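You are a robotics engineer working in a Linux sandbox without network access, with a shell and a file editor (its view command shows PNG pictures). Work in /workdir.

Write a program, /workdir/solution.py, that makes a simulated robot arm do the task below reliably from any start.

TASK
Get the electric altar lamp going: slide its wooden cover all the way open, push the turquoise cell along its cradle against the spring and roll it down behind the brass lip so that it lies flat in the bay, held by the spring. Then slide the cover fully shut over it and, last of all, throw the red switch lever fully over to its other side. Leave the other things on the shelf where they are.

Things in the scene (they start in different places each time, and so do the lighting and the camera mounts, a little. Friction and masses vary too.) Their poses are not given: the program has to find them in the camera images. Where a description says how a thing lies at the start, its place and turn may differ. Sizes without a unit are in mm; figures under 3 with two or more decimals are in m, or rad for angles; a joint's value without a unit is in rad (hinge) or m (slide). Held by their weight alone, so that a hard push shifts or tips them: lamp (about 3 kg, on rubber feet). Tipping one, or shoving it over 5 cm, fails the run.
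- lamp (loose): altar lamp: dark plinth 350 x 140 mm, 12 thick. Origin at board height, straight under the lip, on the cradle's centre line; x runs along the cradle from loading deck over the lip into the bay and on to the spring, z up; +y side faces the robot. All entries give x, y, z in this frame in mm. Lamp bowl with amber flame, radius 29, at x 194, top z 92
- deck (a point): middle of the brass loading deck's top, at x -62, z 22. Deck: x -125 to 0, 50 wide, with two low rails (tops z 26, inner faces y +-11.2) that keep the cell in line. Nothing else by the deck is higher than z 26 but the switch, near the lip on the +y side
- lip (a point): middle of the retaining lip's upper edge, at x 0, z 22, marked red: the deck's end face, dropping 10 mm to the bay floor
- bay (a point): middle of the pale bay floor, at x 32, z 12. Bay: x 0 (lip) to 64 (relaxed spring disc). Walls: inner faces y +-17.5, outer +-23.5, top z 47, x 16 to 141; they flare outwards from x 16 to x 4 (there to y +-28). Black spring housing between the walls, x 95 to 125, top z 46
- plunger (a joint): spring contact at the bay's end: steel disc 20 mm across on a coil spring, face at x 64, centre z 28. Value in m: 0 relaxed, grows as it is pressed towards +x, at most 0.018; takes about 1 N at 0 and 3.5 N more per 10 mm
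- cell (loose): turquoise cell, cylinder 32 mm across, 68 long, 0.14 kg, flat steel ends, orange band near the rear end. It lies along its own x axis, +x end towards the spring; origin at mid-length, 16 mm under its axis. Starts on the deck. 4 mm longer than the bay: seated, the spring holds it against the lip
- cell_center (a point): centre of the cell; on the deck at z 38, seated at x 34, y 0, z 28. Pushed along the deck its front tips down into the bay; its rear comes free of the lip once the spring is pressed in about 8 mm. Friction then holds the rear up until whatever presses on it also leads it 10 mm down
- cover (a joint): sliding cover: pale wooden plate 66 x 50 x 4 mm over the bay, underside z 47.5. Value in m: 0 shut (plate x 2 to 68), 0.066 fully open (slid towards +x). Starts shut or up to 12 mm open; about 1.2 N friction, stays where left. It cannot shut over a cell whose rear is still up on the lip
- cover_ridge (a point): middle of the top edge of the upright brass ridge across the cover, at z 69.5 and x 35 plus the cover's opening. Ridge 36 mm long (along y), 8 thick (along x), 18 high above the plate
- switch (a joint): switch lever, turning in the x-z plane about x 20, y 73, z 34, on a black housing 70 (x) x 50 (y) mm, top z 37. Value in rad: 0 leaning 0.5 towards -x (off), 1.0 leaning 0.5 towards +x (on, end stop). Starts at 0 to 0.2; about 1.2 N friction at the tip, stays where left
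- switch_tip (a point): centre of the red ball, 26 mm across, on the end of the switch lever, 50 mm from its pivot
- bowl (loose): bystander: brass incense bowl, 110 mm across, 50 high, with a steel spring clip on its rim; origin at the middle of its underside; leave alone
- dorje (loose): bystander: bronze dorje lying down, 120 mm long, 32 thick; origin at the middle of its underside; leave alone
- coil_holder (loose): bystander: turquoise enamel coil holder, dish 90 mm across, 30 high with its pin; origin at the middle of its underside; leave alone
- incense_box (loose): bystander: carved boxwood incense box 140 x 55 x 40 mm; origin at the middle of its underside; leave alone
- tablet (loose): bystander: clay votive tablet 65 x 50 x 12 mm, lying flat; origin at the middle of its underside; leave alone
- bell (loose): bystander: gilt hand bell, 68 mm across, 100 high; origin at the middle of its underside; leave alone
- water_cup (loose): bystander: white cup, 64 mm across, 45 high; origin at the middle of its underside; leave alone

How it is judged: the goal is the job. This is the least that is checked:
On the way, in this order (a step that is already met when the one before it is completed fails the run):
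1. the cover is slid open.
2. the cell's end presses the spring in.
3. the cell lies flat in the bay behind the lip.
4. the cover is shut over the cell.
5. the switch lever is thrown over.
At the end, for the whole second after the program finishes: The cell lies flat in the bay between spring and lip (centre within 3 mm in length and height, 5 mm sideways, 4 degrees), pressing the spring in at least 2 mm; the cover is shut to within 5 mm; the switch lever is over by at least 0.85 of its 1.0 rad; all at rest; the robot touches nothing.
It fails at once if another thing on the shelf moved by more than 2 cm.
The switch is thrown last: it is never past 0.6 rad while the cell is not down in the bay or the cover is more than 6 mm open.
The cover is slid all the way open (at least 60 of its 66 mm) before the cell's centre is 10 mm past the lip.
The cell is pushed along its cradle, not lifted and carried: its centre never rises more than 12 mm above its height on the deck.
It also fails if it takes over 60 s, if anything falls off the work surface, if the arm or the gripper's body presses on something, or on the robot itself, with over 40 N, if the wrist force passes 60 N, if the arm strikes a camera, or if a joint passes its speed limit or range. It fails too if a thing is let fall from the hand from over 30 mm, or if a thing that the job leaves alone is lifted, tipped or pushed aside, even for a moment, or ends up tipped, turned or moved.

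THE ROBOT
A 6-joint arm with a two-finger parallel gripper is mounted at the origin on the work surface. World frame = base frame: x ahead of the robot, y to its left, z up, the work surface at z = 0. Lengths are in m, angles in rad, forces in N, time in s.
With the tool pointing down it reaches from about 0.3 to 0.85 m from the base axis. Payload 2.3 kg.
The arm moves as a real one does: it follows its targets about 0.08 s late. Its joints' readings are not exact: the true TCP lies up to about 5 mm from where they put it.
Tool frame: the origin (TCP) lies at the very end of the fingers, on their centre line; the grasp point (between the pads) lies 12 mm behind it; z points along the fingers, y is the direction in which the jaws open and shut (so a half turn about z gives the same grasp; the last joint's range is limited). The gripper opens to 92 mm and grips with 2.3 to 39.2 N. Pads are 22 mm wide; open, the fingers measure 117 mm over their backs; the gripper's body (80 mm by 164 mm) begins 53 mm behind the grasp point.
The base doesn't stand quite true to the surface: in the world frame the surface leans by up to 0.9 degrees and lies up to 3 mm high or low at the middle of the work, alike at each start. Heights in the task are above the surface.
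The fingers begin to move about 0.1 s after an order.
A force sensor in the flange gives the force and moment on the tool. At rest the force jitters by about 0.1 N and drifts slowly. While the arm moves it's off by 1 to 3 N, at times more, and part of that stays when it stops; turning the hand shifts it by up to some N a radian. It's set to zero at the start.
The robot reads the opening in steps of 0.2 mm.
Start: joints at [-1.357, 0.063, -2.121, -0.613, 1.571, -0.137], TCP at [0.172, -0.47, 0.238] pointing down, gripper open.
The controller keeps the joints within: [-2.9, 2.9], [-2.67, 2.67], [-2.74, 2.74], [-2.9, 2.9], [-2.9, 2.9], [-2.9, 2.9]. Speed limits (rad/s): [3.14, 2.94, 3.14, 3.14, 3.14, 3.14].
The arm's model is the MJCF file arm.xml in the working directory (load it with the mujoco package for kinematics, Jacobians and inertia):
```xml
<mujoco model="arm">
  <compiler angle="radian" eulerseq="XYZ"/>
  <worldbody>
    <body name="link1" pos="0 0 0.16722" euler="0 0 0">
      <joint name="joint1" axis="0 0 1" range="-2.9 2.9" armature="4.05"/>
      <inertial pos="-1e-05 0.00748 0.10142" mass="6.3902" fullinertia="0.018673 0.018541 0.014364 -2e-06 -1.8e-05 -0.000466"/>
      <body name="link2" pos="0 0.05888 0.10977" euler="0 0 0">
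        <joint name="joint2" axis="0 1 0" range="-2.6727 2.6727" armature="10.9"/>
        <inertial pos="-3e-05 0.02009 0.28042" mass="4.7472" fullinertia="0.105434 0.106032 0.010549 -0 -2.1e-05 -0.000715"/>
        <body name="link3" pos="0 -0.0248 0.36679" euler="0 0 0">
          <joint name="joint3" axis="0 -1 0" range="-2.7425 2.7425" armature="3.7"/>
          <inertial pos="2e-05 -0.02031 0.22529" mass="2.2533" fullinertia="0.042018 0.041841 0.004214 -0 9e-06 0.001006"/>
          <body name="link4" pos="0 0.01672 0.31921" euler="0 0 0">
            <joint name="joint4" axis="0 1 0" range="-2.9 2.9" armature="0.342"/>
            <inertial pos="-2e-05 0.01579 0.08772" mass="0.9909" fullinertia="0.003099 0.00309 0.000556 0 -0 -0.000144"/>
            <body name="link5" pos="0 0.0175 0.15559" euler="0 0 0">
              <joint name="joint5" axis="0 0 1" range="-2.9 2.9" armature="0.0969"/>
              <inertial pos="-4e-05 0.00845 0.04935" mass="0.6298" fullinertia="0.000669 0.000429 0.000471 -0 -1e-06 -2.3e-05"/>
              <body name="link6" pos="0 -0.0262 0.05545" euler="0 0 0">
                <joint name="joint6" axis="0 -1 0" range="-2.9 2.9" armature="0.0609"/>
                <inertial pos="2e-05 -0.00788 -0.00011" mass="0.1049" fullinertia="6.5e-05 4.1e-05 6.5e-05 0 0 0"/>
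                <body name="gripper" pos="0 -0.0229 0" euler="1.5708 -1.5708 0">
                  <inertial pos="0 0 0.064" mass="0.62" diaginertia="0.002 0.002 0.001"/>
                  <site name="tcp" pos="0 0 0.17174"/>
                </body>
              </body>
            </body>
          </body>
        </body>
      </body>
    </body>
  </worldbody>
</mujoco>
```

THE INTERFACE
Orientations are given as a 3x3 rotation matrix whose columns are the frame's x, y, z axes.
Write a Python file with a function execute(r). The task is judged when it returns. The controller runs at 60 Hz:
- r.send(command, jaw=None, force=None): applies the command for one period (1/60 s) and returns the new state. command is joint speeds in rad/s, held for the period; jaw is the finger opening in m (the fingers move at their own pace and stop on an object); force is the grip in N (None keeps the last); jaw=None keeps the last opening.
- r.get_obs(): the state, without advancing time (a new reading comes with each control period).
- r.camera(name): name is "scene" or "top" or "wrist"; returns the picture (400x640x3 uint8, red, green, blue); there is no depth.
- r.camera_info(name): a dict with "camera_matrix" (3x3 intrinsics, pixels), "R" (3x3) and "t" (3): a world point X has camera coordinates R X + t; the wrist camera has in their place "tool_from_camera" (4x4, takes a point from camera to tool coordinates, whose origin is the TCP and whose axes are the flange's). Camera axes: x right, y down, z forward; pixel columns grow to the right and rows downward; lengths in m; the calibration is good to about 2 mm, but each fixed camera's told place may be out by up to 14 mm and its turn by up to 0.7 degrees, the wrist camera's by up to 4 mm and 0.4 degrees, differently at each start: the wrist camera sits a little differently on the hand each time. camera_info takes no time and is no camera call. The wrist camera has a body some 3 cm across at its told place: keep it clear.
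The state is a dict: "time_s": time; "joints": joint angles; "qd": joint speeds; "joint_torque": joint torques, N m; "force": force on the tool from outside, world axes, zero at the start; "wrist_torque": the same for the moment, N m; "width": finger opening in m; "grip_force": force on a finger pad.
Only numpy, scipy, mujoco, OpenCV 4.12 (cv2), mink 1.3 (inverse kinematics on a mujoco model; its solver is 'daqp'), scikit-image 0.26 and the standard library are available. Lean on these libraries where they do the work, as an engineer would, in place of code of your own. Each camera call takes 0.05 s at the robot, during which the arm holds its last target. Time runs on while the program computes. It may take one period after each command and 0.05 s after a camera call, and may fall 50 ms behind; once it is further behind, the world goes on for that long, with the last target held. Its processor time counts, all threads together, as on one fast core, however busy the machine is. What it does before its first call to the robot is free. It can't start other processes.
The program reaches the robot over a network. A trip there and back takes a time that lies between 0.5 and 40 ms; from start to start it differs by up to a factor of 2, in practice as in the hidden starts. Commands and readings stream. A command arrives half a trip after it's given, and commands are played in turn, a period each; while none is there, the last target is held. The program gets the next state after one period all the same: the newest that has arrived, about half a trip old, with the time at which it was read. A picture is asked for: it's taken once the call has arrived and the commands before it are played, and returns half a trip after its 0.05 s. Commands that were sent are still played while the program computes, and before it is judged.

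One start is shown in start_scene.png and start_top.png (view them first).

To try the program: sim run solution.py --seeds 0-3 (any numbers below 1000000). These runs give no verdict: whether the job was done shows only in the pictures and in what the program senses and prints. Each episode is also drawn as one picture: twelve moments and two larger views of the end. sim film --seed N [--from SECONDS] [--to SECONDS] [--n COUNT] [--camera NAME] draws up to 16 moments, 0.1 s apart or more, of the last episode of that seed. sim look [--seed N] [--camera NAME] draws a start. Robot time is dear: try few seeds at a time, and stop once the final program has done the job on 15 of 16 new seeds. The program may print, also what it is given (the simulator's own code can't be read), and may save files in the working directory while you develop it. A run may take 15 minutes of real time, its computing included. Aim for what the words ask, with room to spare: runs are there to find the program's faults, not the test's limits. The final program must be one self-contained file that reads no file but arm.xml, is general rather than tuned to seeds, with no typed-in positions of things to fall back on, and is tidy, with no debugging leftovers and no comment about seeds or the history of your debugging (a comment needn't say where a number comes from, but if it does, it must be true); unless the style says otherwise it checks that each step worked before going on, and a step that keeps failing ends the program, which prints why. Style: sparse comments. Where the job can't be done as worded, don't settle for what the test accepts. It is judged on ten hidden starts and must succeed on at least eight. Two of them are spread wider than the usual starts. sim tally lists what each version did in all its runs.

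View /workdir/start_scene.png

View /workdir/start_top.png

```bash
cd /workdir; ls -la; sim --help; sim run --help; sim film --help; sim look --help; nproc
```

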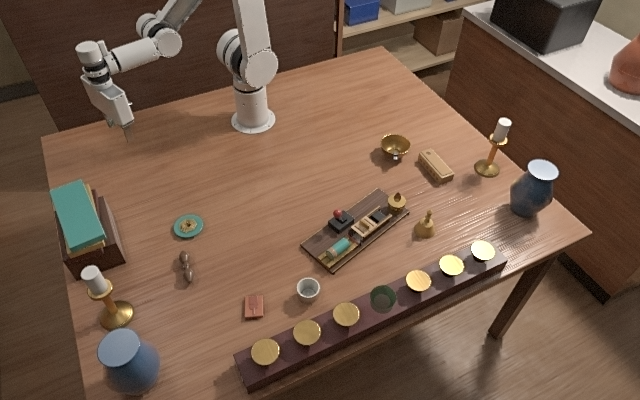

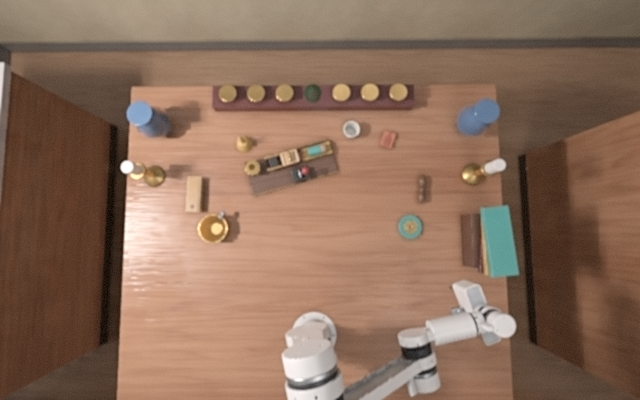

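```text
total 708
drwxr-xr-x  3 agent agent   4096 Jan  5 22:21 .
drwxr-xr-x 23 root  root    4096 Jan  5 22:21 ..
-rw-r--r--  1 agent agent   2093 Jan  1  1970 arm.xml
drwxr-xr-x  2 agent agent   4096 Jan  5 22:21 pics
-rw-r--r--  1 agent agent 374587 Jan  1  1970 start_scene.png
-rw-r--r--  1 agent agent 329930 Jan  1  1970 start_top.png
usage: sim [-h] {run,look,film,tally} ...

positional arguments:
  {run,look,film,tally}

options:
  -h, --help            show this help message and exit
usage: sim run [-h] [--seeds SEEDS] [--film] program

positional arguments:
  program

options:
  -h, --help     show this help message and exit
  --seeds SEEDS
  --film
usage: sim film [-h] [--seed SEED] [--from START] [--to STOP] [--n N]
                [--camera CAMERA]

options:
  -h, --help       show this help message and exit
  --seed SEED
  --from START
  --to STOP
  --n N
  --camera CAMERA
usage: sim look [-h] [--seed SEED] [--camera CAMERA]

options:
  -h, --help       show this help message and exit
  --seed SEED
  --camera CAMERA
4
```

```bash
cd /workdir; for s in 1 2 3 4 5 6; do sim look --seed $s --camera top; done; sim look --seed 1 --camera wrist; ls pics; cat > probe.py <<'E'
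import numpy as np, cv2
def execute(r):
    np.set_printoptions(precision=4,suppress=True)
    for n in ("scene","top","wrist"):
        print(n, r.camera_info(n))
    print(r.get_obs())
E
sim run probe.py --seeds 0
```

```text
picture: /workdir/pics/look_1.png
picture: /workdir/pics/look_2.png
picture: /workdir/pics/look_3.png
picture: /workdir/pics/look_4.png
picture: /workdir/pics/look_5.png
picture: /workdir/pics/look_6.png
picture: /workdir/pics/look_7.png
look_1.png
look_2.png
look_3.png
look_4.png
look_5.png
look_6.png
look_7.png
seed 0: ran (1.3 s)
  peaks (forces smoothed over 0.04 s; joint_speed as a share of its limit): {'wrist_N': 0.02, 'joint_speed': 0.0}
  printed:
    scene {'camera_matrix': array([[467.1399,   0.    , 318.6109],
           [  0.    , 467.1399, 201.2942],
           [  0.    ,   0.    ,   1.    ]]), 'R': array([[ 0.4754,  0.8798,  0.0008],
           [ 0.6671, -0.3599, -0.6522],
           [-0.5735,  0.3106, -0.758 ]]), 't': array([-0.257 , -0.3043,  1.8256])}
    top {'camera_matrix': array([[357.93  ,   0.    , 313.5841],
           [  0.    , 357.93  , 195.8988],
           [  0.    ,   0.    ,   1.    ]]), 'R': array([[-0.013 , -0.9999,  0.0066],
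           [-0.9934,  0.0122, -0.1138],
           [ 0.1137, -0.0081, -0.9935]]), 't': array([-0.0119,  0.5648,  1.3482])}
    wrist {'camera_matrix': array([[415.9483,   0.    , 318.7729],
           [  0.    , 415.9483, 196.3741],
           [  0.    ,   0.    ,   1.    ]]), 'tool_from_camera': array([[-0.0004, -0.9515, -0.3077,  0.0841],
           [ 1.    , -0.0004,  0.0001, -0.0089],
           [-0.0002, -0.3077,  0.9515, -0.1524],
           [ 0.    ,  0.    ,  0.    ,  1.    ]])}
    {'time_s': 0.0, 'joints': array([-1.357 ,  0.0634, -2.1215, -0.6126,  1.5708, -0.137 ]), 'qd': array([ 0.0016, -0.0007, -0.0029, -0.0018, -0.0027, -0.0003]), 'joint_torque': array([  0.0829, -18.3873,  13.6122,  -3.7193,  -0.0079,   0.013 ]), 'force': array([0., 0., 0.]), 'wrist_torque': array([-0.0001, -0.0008,  0.0005]), 'grip_force': 0.0, 'width': 0.091715}
1 run
```

```bash
cd /workdir; python -c "
import cv2,numpy as np
im=[cv2.imread(f'pics/look_{i}.png') for i in range(1,8)]
print([i.shape for i in im])
cv2.imwrite('m.png',np.vstack([np.hstack(im[0:2]),np.hstack(im[2:4]),np.hstack(im[4:6])]))"
```

View /workdir/m.png

View /workdir/pics/look_7.png

```text
[(400, 640, 3), (400, 640, 3), (400, 640, 3), (400, 640, 3), (400, 640, 3), (400, 640, 3), (400, 640, 3)]
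```

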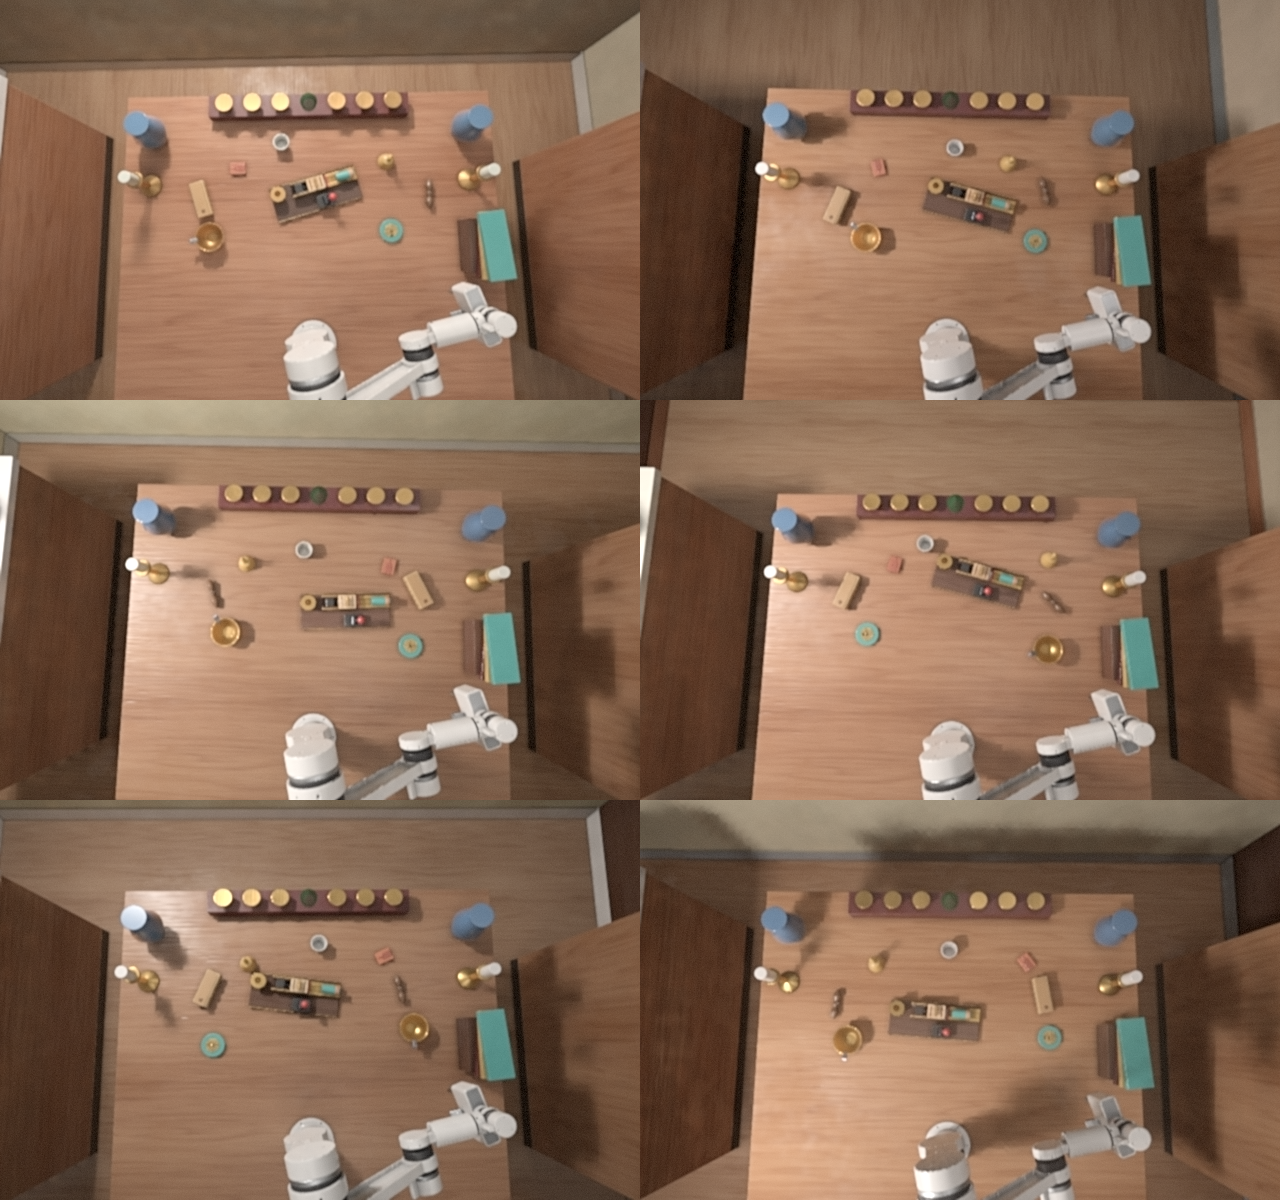

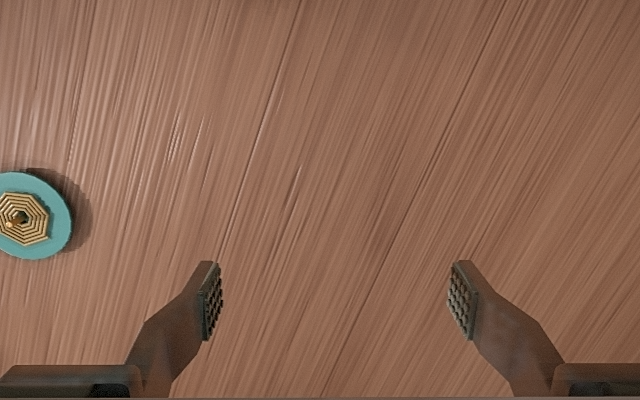

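```bash
cd /workdir; python -c "
import cv2,numpy as np
c=[(315,192),(332,203),(345,210),(340,180),(295,195),(295,217)]
im=[cv2.resize(cv2.imread(f'pics/look_{i+1}.png')[y-40:y+40,x-64:x+64],None,fx=5,fy=5,interpolation=cv2.INTER_CUBIC) for i,(x,y) in enumerate(c)]
cv2.imwrite('m.png',np.vstack([np.hstack(im[0:2]),np.hstack(im[2:4]),np.hstack(im[4:6])]))
import mujoco
m=mujoco.MjModel.from_xml_path('arm.xml');d=mujoco.MjData(m);d.qpos[:]=[-1.357, 0.063, -2.121, -0.613, 1.571, -0.137];mujoco.mj_forward(m,d);print(d.site_xpos,d.site_xmat.reshape(3,3),d.xpos)
"
```

View /workdir/m.png

```text
[[ 0.17184407 -0.469366    0.23846708]] [[ 3.43642291e-01 -9.39100607e-01  1.59271970e-04]
 [-9.39100605e-01 -3.43642249e-01  2.43511947e-04]
 [-1.73949639e-04 -2.33253407e-04 -9.99999958e-01]] [[ 0.          0.          0.        ]
 [ 0.          0.          0.16722   ]
 [ 0.05753945  0.01249265  0.27699   ]
 [ 0.03820365 -0.01533593  0.64305235]
 [ 0.10993086 -0.26689757  0.45935006]
 [ 0.16004416 -0.41523217  0.45931837]
 [ 0.17181314 -0.46941336  0.43310707]
 [ 0.17181671 -0.46940782  0.41020707]]
```

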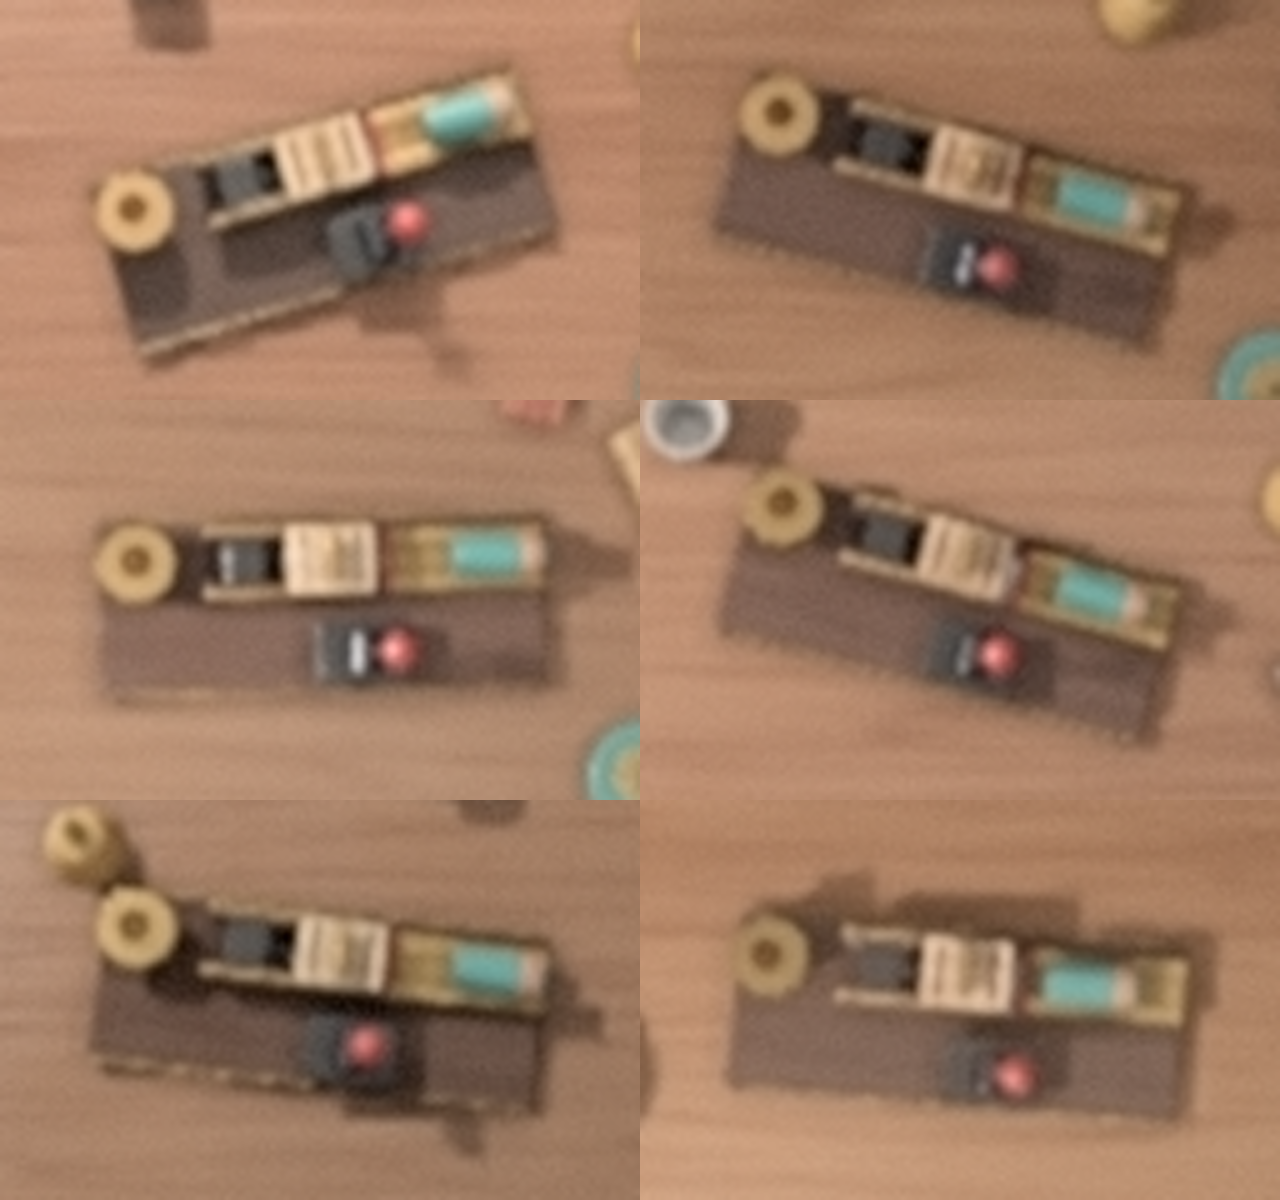

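```bash
cd /workdir; mkdir -p data; cat > base.py <<'E'
import cv2
import mink
import mujoco
import numpy as np
from scipy.spatial.transform import Rotation

cv2.setNumThreads(1)
DT = 1 / 60
MM = 1e-3
HAND_DOWN = np.array([[0.0, -1, 0], [-1, 0, 0], [0, 0, -1]])

def pose(R, p):
    T = np.eye(4)
    T[:3, :3], T[:3, 3] = R, p
    return T

def apply(T, points):
    return np.asarray(points, float) @ T[:3, :3].T + T[:3, 3]

def project(K, T, points):
    p = apply(T, points) @ K.T
    return p[..., :2] / p[..., 2:]

class Arm:
    def __init__(self, r):
        self.model = mujoco.MjModel.from_xml_path("arm.xml")
        self.config = mink.Configuration(self.model)
        self.task = mink.FrameTask("tcp", "site", 1.0, 0.3)
        self.r = r
        self.obs = r.get_obs()
        self.q = np.array(self.obs["joints"])
    def fk(self, q):
        self.config.update(q)
        return self.config.get_transform_frame_to_world("tcp", "site").as_matrix()
    def ik(self, T, steps=2):
        self.config.update(self.q)
        self.task.set_target(mink.SE3.from_matrix(T))
        for _ in range(steps):
            v = mink.solve_ik(self.config, [self.task], 1.0, "daqp", damping=1e-6)
            self.config.integrate_inplace(v, min(1.0, 0.2 / (np.abs(v).max() + 1e-12)))
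        return self.config.q
    def step(self, q, **kw):
        self.obs = self.r.send((q - self.q) / DT, **kw)
        self.q = q
    def wait(self, t, **kw):
        for _ in range(round(t / DT)):
            self.step(self.q, **kw)
    def swing(self, T):
        a, b = self.q, self.ik(T, 40)
        n = int((0.6 + np.abs(b - a).max() / 0.9) / DT)
        for s in np.arange(1, n + 1) / n:
            self.step(a + (b - a) * s**3 * (10 - 15 * s + 6 * s * s))

def coarse(image, info):
    res = 4
    tpl = np.full((170, 380, 3), (175, 125, 100), np.uint8)
    def box(x0, x1, y0, y1, c):
        tpl[y0 + 50:y1 + 50, x0 + 142:x1 + 142] = c
    box(-127, 223, -35, 105, (105, 78, 70))
    box(-125, 0, -25, 25, (170, 135, 75))
    box(-95, -40, -15, 15, (95, 175, 155))
    box(68, 141, -23, 23, (175, 140, 90))
    box(68, 141, -17, 17, (55, 48, 45))
    box(6, 72, -25, 25, (220, 185, 145))
    box(-15, 55, 48, 98, (65, 60, 58))
    cv2.circle(tpl, (194 + 142, 50), 29, (190, 150, 85), -1)
    cv2.circle(tpl, (142, 73 + 50), 13, (215, 75, 75), -1)
    feat = lambda im: cv2.cvtColor(im, cv2.COLOR_RGB2LAB).astype(np.float32) * np.float32([1, 3, 2])
    tpl = feat(cv2.resize(tpl, None, fx=1 / res, fy=1 / res, interpolation=cv2.INTER_AREA))
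    K, C = info["camera_matrix"], pose(info["R"], info["t"])
    best = (-1, None)
    for yaw in np.radians(np.arange(20, 161, 3)):
        R = Rotation.from_euler("z", yaw).as_matrix()
        G = pose(R, np.array([0.55, 0, 0.03]) - R @ [0.48, 0.48, 0])
        H = K @ (C @ G)[:3, [0, 1, 3]] @ np.diag([res * MM, res * MM, 1])
        plan = cv2.warpPerspective(image, H, (240, 240), flags=cv2.INTER_LINEAR | cv2.WARP_INVERSE_MAP)
        _, score, _, at = cv2.minMaxLoc(cv2.matchTemplate(feat(plan), tpl, cv2.TM_CCOEFF_NORMED))
        if score > best[0]:
            best = score, pose(R, apply(G, np.array([at[0] * res + 140.5, at[1] * res + 48.5, -30]) * MM))
    return best
E
cat base.py > collect.py; cat >> collect.py <<'E'
import pickle,time
def execute(r):
    np.set_printoptions(precision=4,suppress=True)
    a=Arm(r)
    top=r.camera("top"); ti=r.camera_info("top")
    sc,L=coarse(top,ti)
    a.wait(0.05)
    print(sc,L[:3,3],np.degrees(np.arctan2(L[1,0],L[0,0])),a.obs['time_s'])
    out=dict(top=top,ti=ti,wi=r.camera_info("wrist"),si=r.camera_info("scene"),L=L,views=[])
    for i,(p,jaw) in enumerate([((40,40,180),.092),((40,40,120),.092),((-40,30,120),.092),((110,30,120),.092),((20,0,120),0),((20,70,120),0)]):
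        T=L@pose(HAND_DOWN,np.array(p)*MM)
        a.step(a.q,jaw=jaw)
        a.swing(T); a.wait(0.5)
        F=a.fk(a.obs['joints'])
        print(a.obs['time_s'],(F[:3,3]-T[:3,3])*1e3,a.obs['joints']-a.q,a.obs['force'],a.obs['width'])
        out['views'].append(dict(im=r.camera("wrist"),T=F,Tc=T,scene=r.camera("scene")))
    pickle.dump(out,open("data/c_%d.pkl"%(L[0,3]*1e4),"wb"))
E
sim run collect.py --seeds 1-3; ls data
```

```text
seed 1: ran (11.44 s, 0.37 s of it while the program computed)
  peaks (forces smoothed over 0.04 s; joint_speed as a share of its limit): {'wrist_N': 0.89, 'joint_speed': 0.38}
  printed:
    0.7283511757850647 [ 0.6134 -0.0414  0.    ] 104.0 0.4667
    2.9167 [ 0.4612 -0.0551  0.5338] [ 0.     -0.0002  0.0007 -0.0006  0.      0.    ] [ 0.8469  4.9996 -0.0288] 0.091715
    4.3333 [ 0.8279 -0.1883  1.2894] [-0.0001 -0.0013  0.001  -0.0008  0.      0.    ] [ 0.9401  5.1622 -0.2876] 0.091715
    5.6833 [ 0.5965 -0.1581  0.6151] [-0.     -0.0001  0.0009 -0.0007  0.     -0.0001] [0.8081 4.8643 0.0888] 0.091715
    7.1667 [ 0.4844 -0.1875  0.4062] [-0.0003 -0.      0.0007 -0.0005  0.      0.    ] [ 1.0876  4.635  -0.0131] 0.091715
    8.575 [ 0.6358 -0.0984  0.7373] [-0.     -0.0003  0.0009 -0.0007  0.     -0.    ] [0.6948 4.739  0.0375] 0.000442
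    10.0417 [ 0.4737 -0.0303  0.1826] [ 0.0001  0.0005  0.0009 -0.0005  0.     -0.    ] [1.1142 4.7    0.1537] 0.000442
seed 2: ran (11.35 s, 0.38 s of it while the program computed)
  peaks (forces smoothed over 0.04 s; joint_speed as a share of its limit): {'wrist_N': 0.84, 'joint_speed': 0.36}
  printed:
    0.7667428851127625 [ 0.5637 -0.134   0.    ] 77.0 0.475
    2.775 [ 0.4772 -0.1996  0.5756] [-0.0001 -0.0002  0.0008 -0.0006 -0.     -0.    ] [-0.0944  1.1225  0.0363] 0.091715
    4.2083 [ 0.8511 -0.3081  1.3241] [-0.0001 -0.0014  0.001  -0.0007  0.     -0.    ] [-0.      1.1933  0.2398] 0.091715
    5.575 [ 0.4471 -0.181   0.2441] [ 0.      0.0004  0.0008 -0.0007  0.     -0.    ] [-0.2449  1.1772  0.1219] 0.091715
    7.0917 [ 0.5078 -0.2704  0.4842] [-0.0003 -0.0001  0.0008 -0.0006  0.     -0.    ] [ 0.0503  1.0888 -0.075 ] 0.091715
    8.4833 [ 0.7779 -0.1904  0.6402] [ 0.0001  0.0001  0.0014 -0.0006  0.     -0.    ] [ 0.1489  1.1085 -0.0869] 0.000442
    9.95 [ 0.4786 -0.1368  0.1733] [ 0.      0.0006  0.0009 -0.0005  0.     -0.    ] [-0.0234  1.3549 -0.029 ] 0.000442
seed 3: ran (11.22 s, 0.38 s of it while the program computed)
  peaks (forces smoothed over 0.04 s; joint_speed as a share of its limit): {'wrist_N': 0.85, 'joint_speed': 0.34}
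  printed:
    0.721591055393219 [ 0.5235 -0.1725  0.    ] 92.0 0.475
    2.6417 [ 0.4706 -0.2658  0.5759] [-0.0001 -0.0002  0.0008 -0.0006  0.      0.    ] [-1.4033 -0.2716 -0.2603] 0.091715
    4.1083 [ 0.4485 -0.2564  0.9796] [-0.0001 -0.0015  0.0002 -0.0007  0.     -0.    ] [-1.4622  0.23   -0.3987] 0.091715
    5.4583 [ 0.5802 -0.3475  0.6466] [-0.     -0.0002  0.0009 -0.0008  0.     -0.0001] [-1.2423  0.0929 -0.3779] 0.091715
    6.9667 [ 0.4351 -0.2652  0.3617] [-0.0003  0.      0.0007 -0.0005  0.      0.    ] [-1.3351  0.0725 -0.1221] 0.091715
    8.3667 [ 0.6109 -0.2721  0.7183] [-0.     -0.0004  0.0009 -0.0007  0.     -0.    ] [-1.4363 -0.2124 -0.4957] 0.000442
    9.8167 [ 0.4864 -0.0553  0.1783] [ 0.0004  0.0005  0.0009 -0.0006  0.     -0.    ] [-0.9012  0.099  -0.2965] 0.000442
seed 1 drawn, picture: /workdir/pics/film_4_1.png
seed 2 drawn, picture: /workdir/pics/film_4_2.png
seed 3 drawn, picture: /workdir/pics/film_4_3.png
3 run
c_5235.pkl
c_5637.pkl
c_6133.pkl
```

```bash
cd /workdir; python -c "
import cv2,numpy as np,pickle
d=pickle.load(open('data/c_6133.pkl','rb'))
im=[v['im'][...,::-1] for v in d['views']]
cv2.imwrite('m.png',np.vstack([np.hstack(im[0:2]),np.hstack(im[2:4]),np.hstack(im[4:6])]))
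im=[cv2.resize(pickle.load(open(f'data/c_{n}.pkl','rb'))['views'][1]['im'][60:300,50:600,::-1],None,fx=2.6,fy=2.6,interpolation=cv2.INTER_CUBIC) for n in (6133,5637,5235)]
cv2.imwrite('n.png',np.vstack(im))
"
```

View /workdir/m.png

View /workdir/n.png

View /workdir/pics/film_4_1.png

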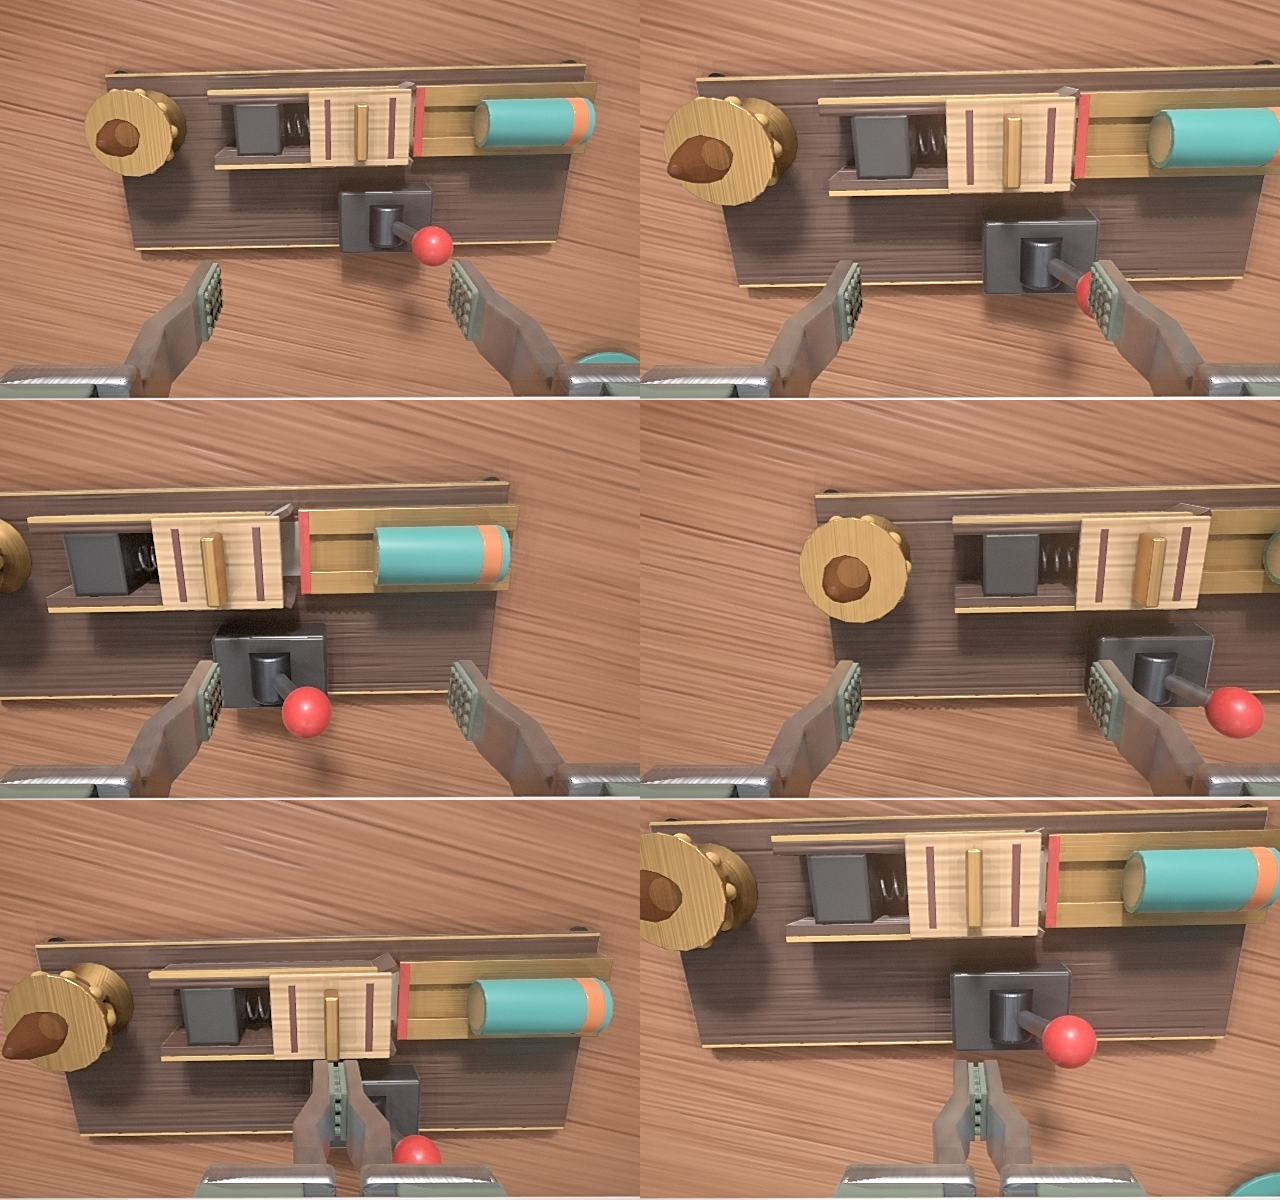

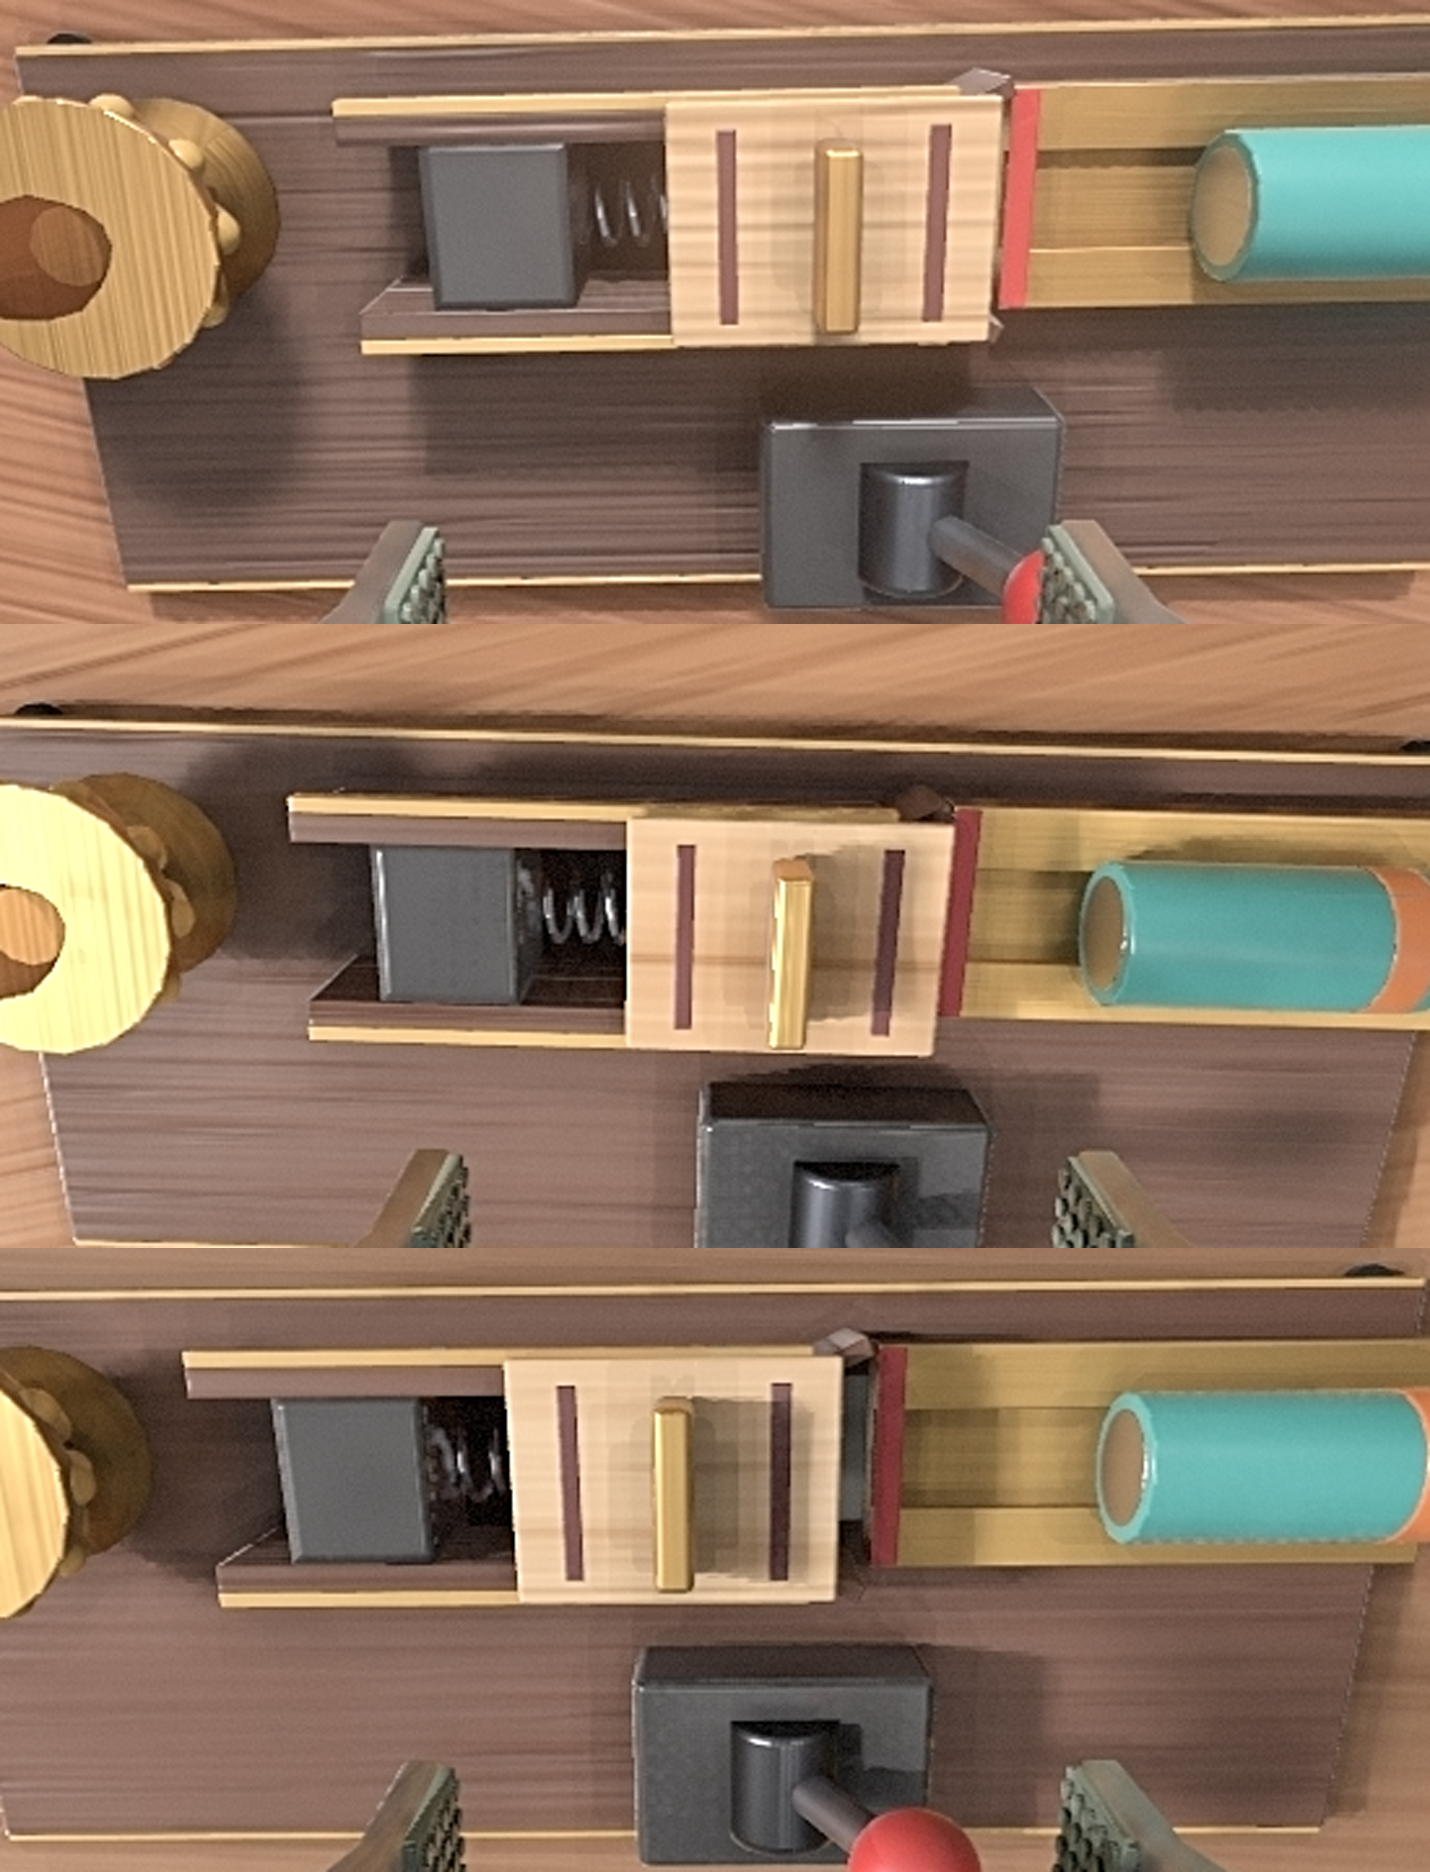

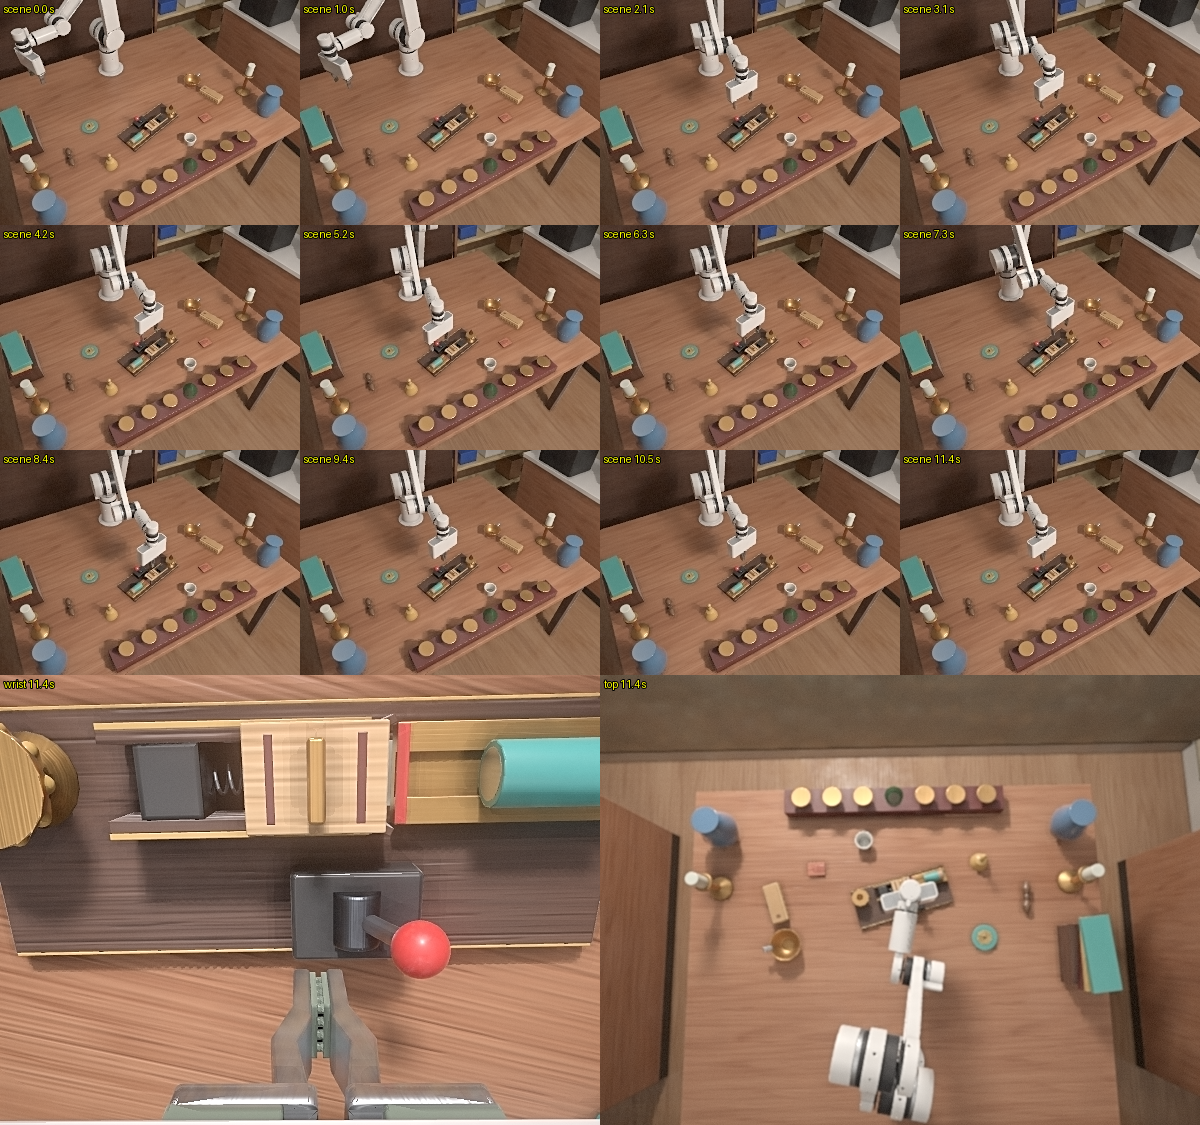

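```bash
cd /workdir; cat > geo.py <<'E'
import pickle,numpy as np,cv2
from base import *
np.set_printoptions(precision=2,suppress=True)
d=pickle.load(open('data/c_6133.pkl','rb'))
K=d['wi']['camera_matrix'];X=d['wi']['tool_from_camera']
# hand-picked corners in the zoomed crop of view 1
px=np.array([[332,101],[362,354],[1014,90],[999,309],[421,146],[567,144],[435,305],[577,304],[762,421],[1063,417],[764,607]])/2.6+[50,60]-.3
P=np.array([[141,-23.5,47],[141,23.5,47],[0,-25,22],[0,25,22],[125,-17.5,46],[95,-17.5,46],[125,17.5,46],[95,17.5,46],[55,48,37],[-15,48,37],[55,98,37]])*MM
ok,rv,tv=cv2.solvePnP(P,px,K,None,flags=cv2.SOLVEPNP_SQPNP)
CL=pose(cv2.Rodrigues(rv)[0],tv.ravel());print(project(K,CL,P)-px)
L=d['views'][1]['T']@X@CL;print(np.linalg.inv(d['L'])@L*1000)
out=[]
for vi,z in ((0,12),(2,22),(5,47),(5,51.5)):
    v=d['views'][vi];C=np.linalg.inv(v['T']@X)@L
    G=pose(np.eye(3),np.array([-150,-50,z])*MM)
    H=K@(C@G)[:3,[0,1,3]]@np.diag([MM/4,MM/4,1])
    im=cv2.warpPerspective(v['im'][...,::-1].copy(),H,(1560,680 if z==12 else 400),flags=cv2.INTER_CUBIC|cv2.WARP_INVERSE_MAP)
    for x in range(-150,240,10):
        for y in range(-50,120,10): cv2.circle(im,((x+150)*4,(y+50)*4),2 if x%50==0 and y%50==0 else 1,(0,255,0),-1)
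    out.append(im)
cv2.imwrite('m.png',np.vstack(out))
# finger
im=cv2.resize(d['views'][5]['im'][240:400,240:440,::-1],None,fx=5,fy=5,interpolation=cv2.INTER_CUBIC)
for z in (0,-10,-20,-30,-40,-50):
  for y in (-8.5,0,8.5):
    u=project(K,np.linalg.inv(X),np.array([11,y,z])*MM); cv2.circle(im,tuple(((u-[240,240]+.5)*5).astype(int)),3,(0,255,0),-1)
cv2.imwrite('n.png',im)
E
python geo.py
```

View /workdir/m.png

View /workdir/n.png

```text
[[ 0.38  4.53]
 [-0.76 -5.3 ]
 [ 0.34 -1.46]
 [-2.08 -1.89]
 [-0.52 -1.37]
 [ 1.82 -0.97]
 [ 0.06  2.22]
 [ 0.76  2.07]
 [ 0.47  0.61]
 [ 1.69  0.71]
 [-1.76  1.05]]
[[ 999.71   -1.53  -24.2   -20.08]
 [   2.69  998.86   47.74   -4.38]
 [  24.1   -47.79  998.57    7.58]
 [   0.      0.      0.   1000.  ]]
```

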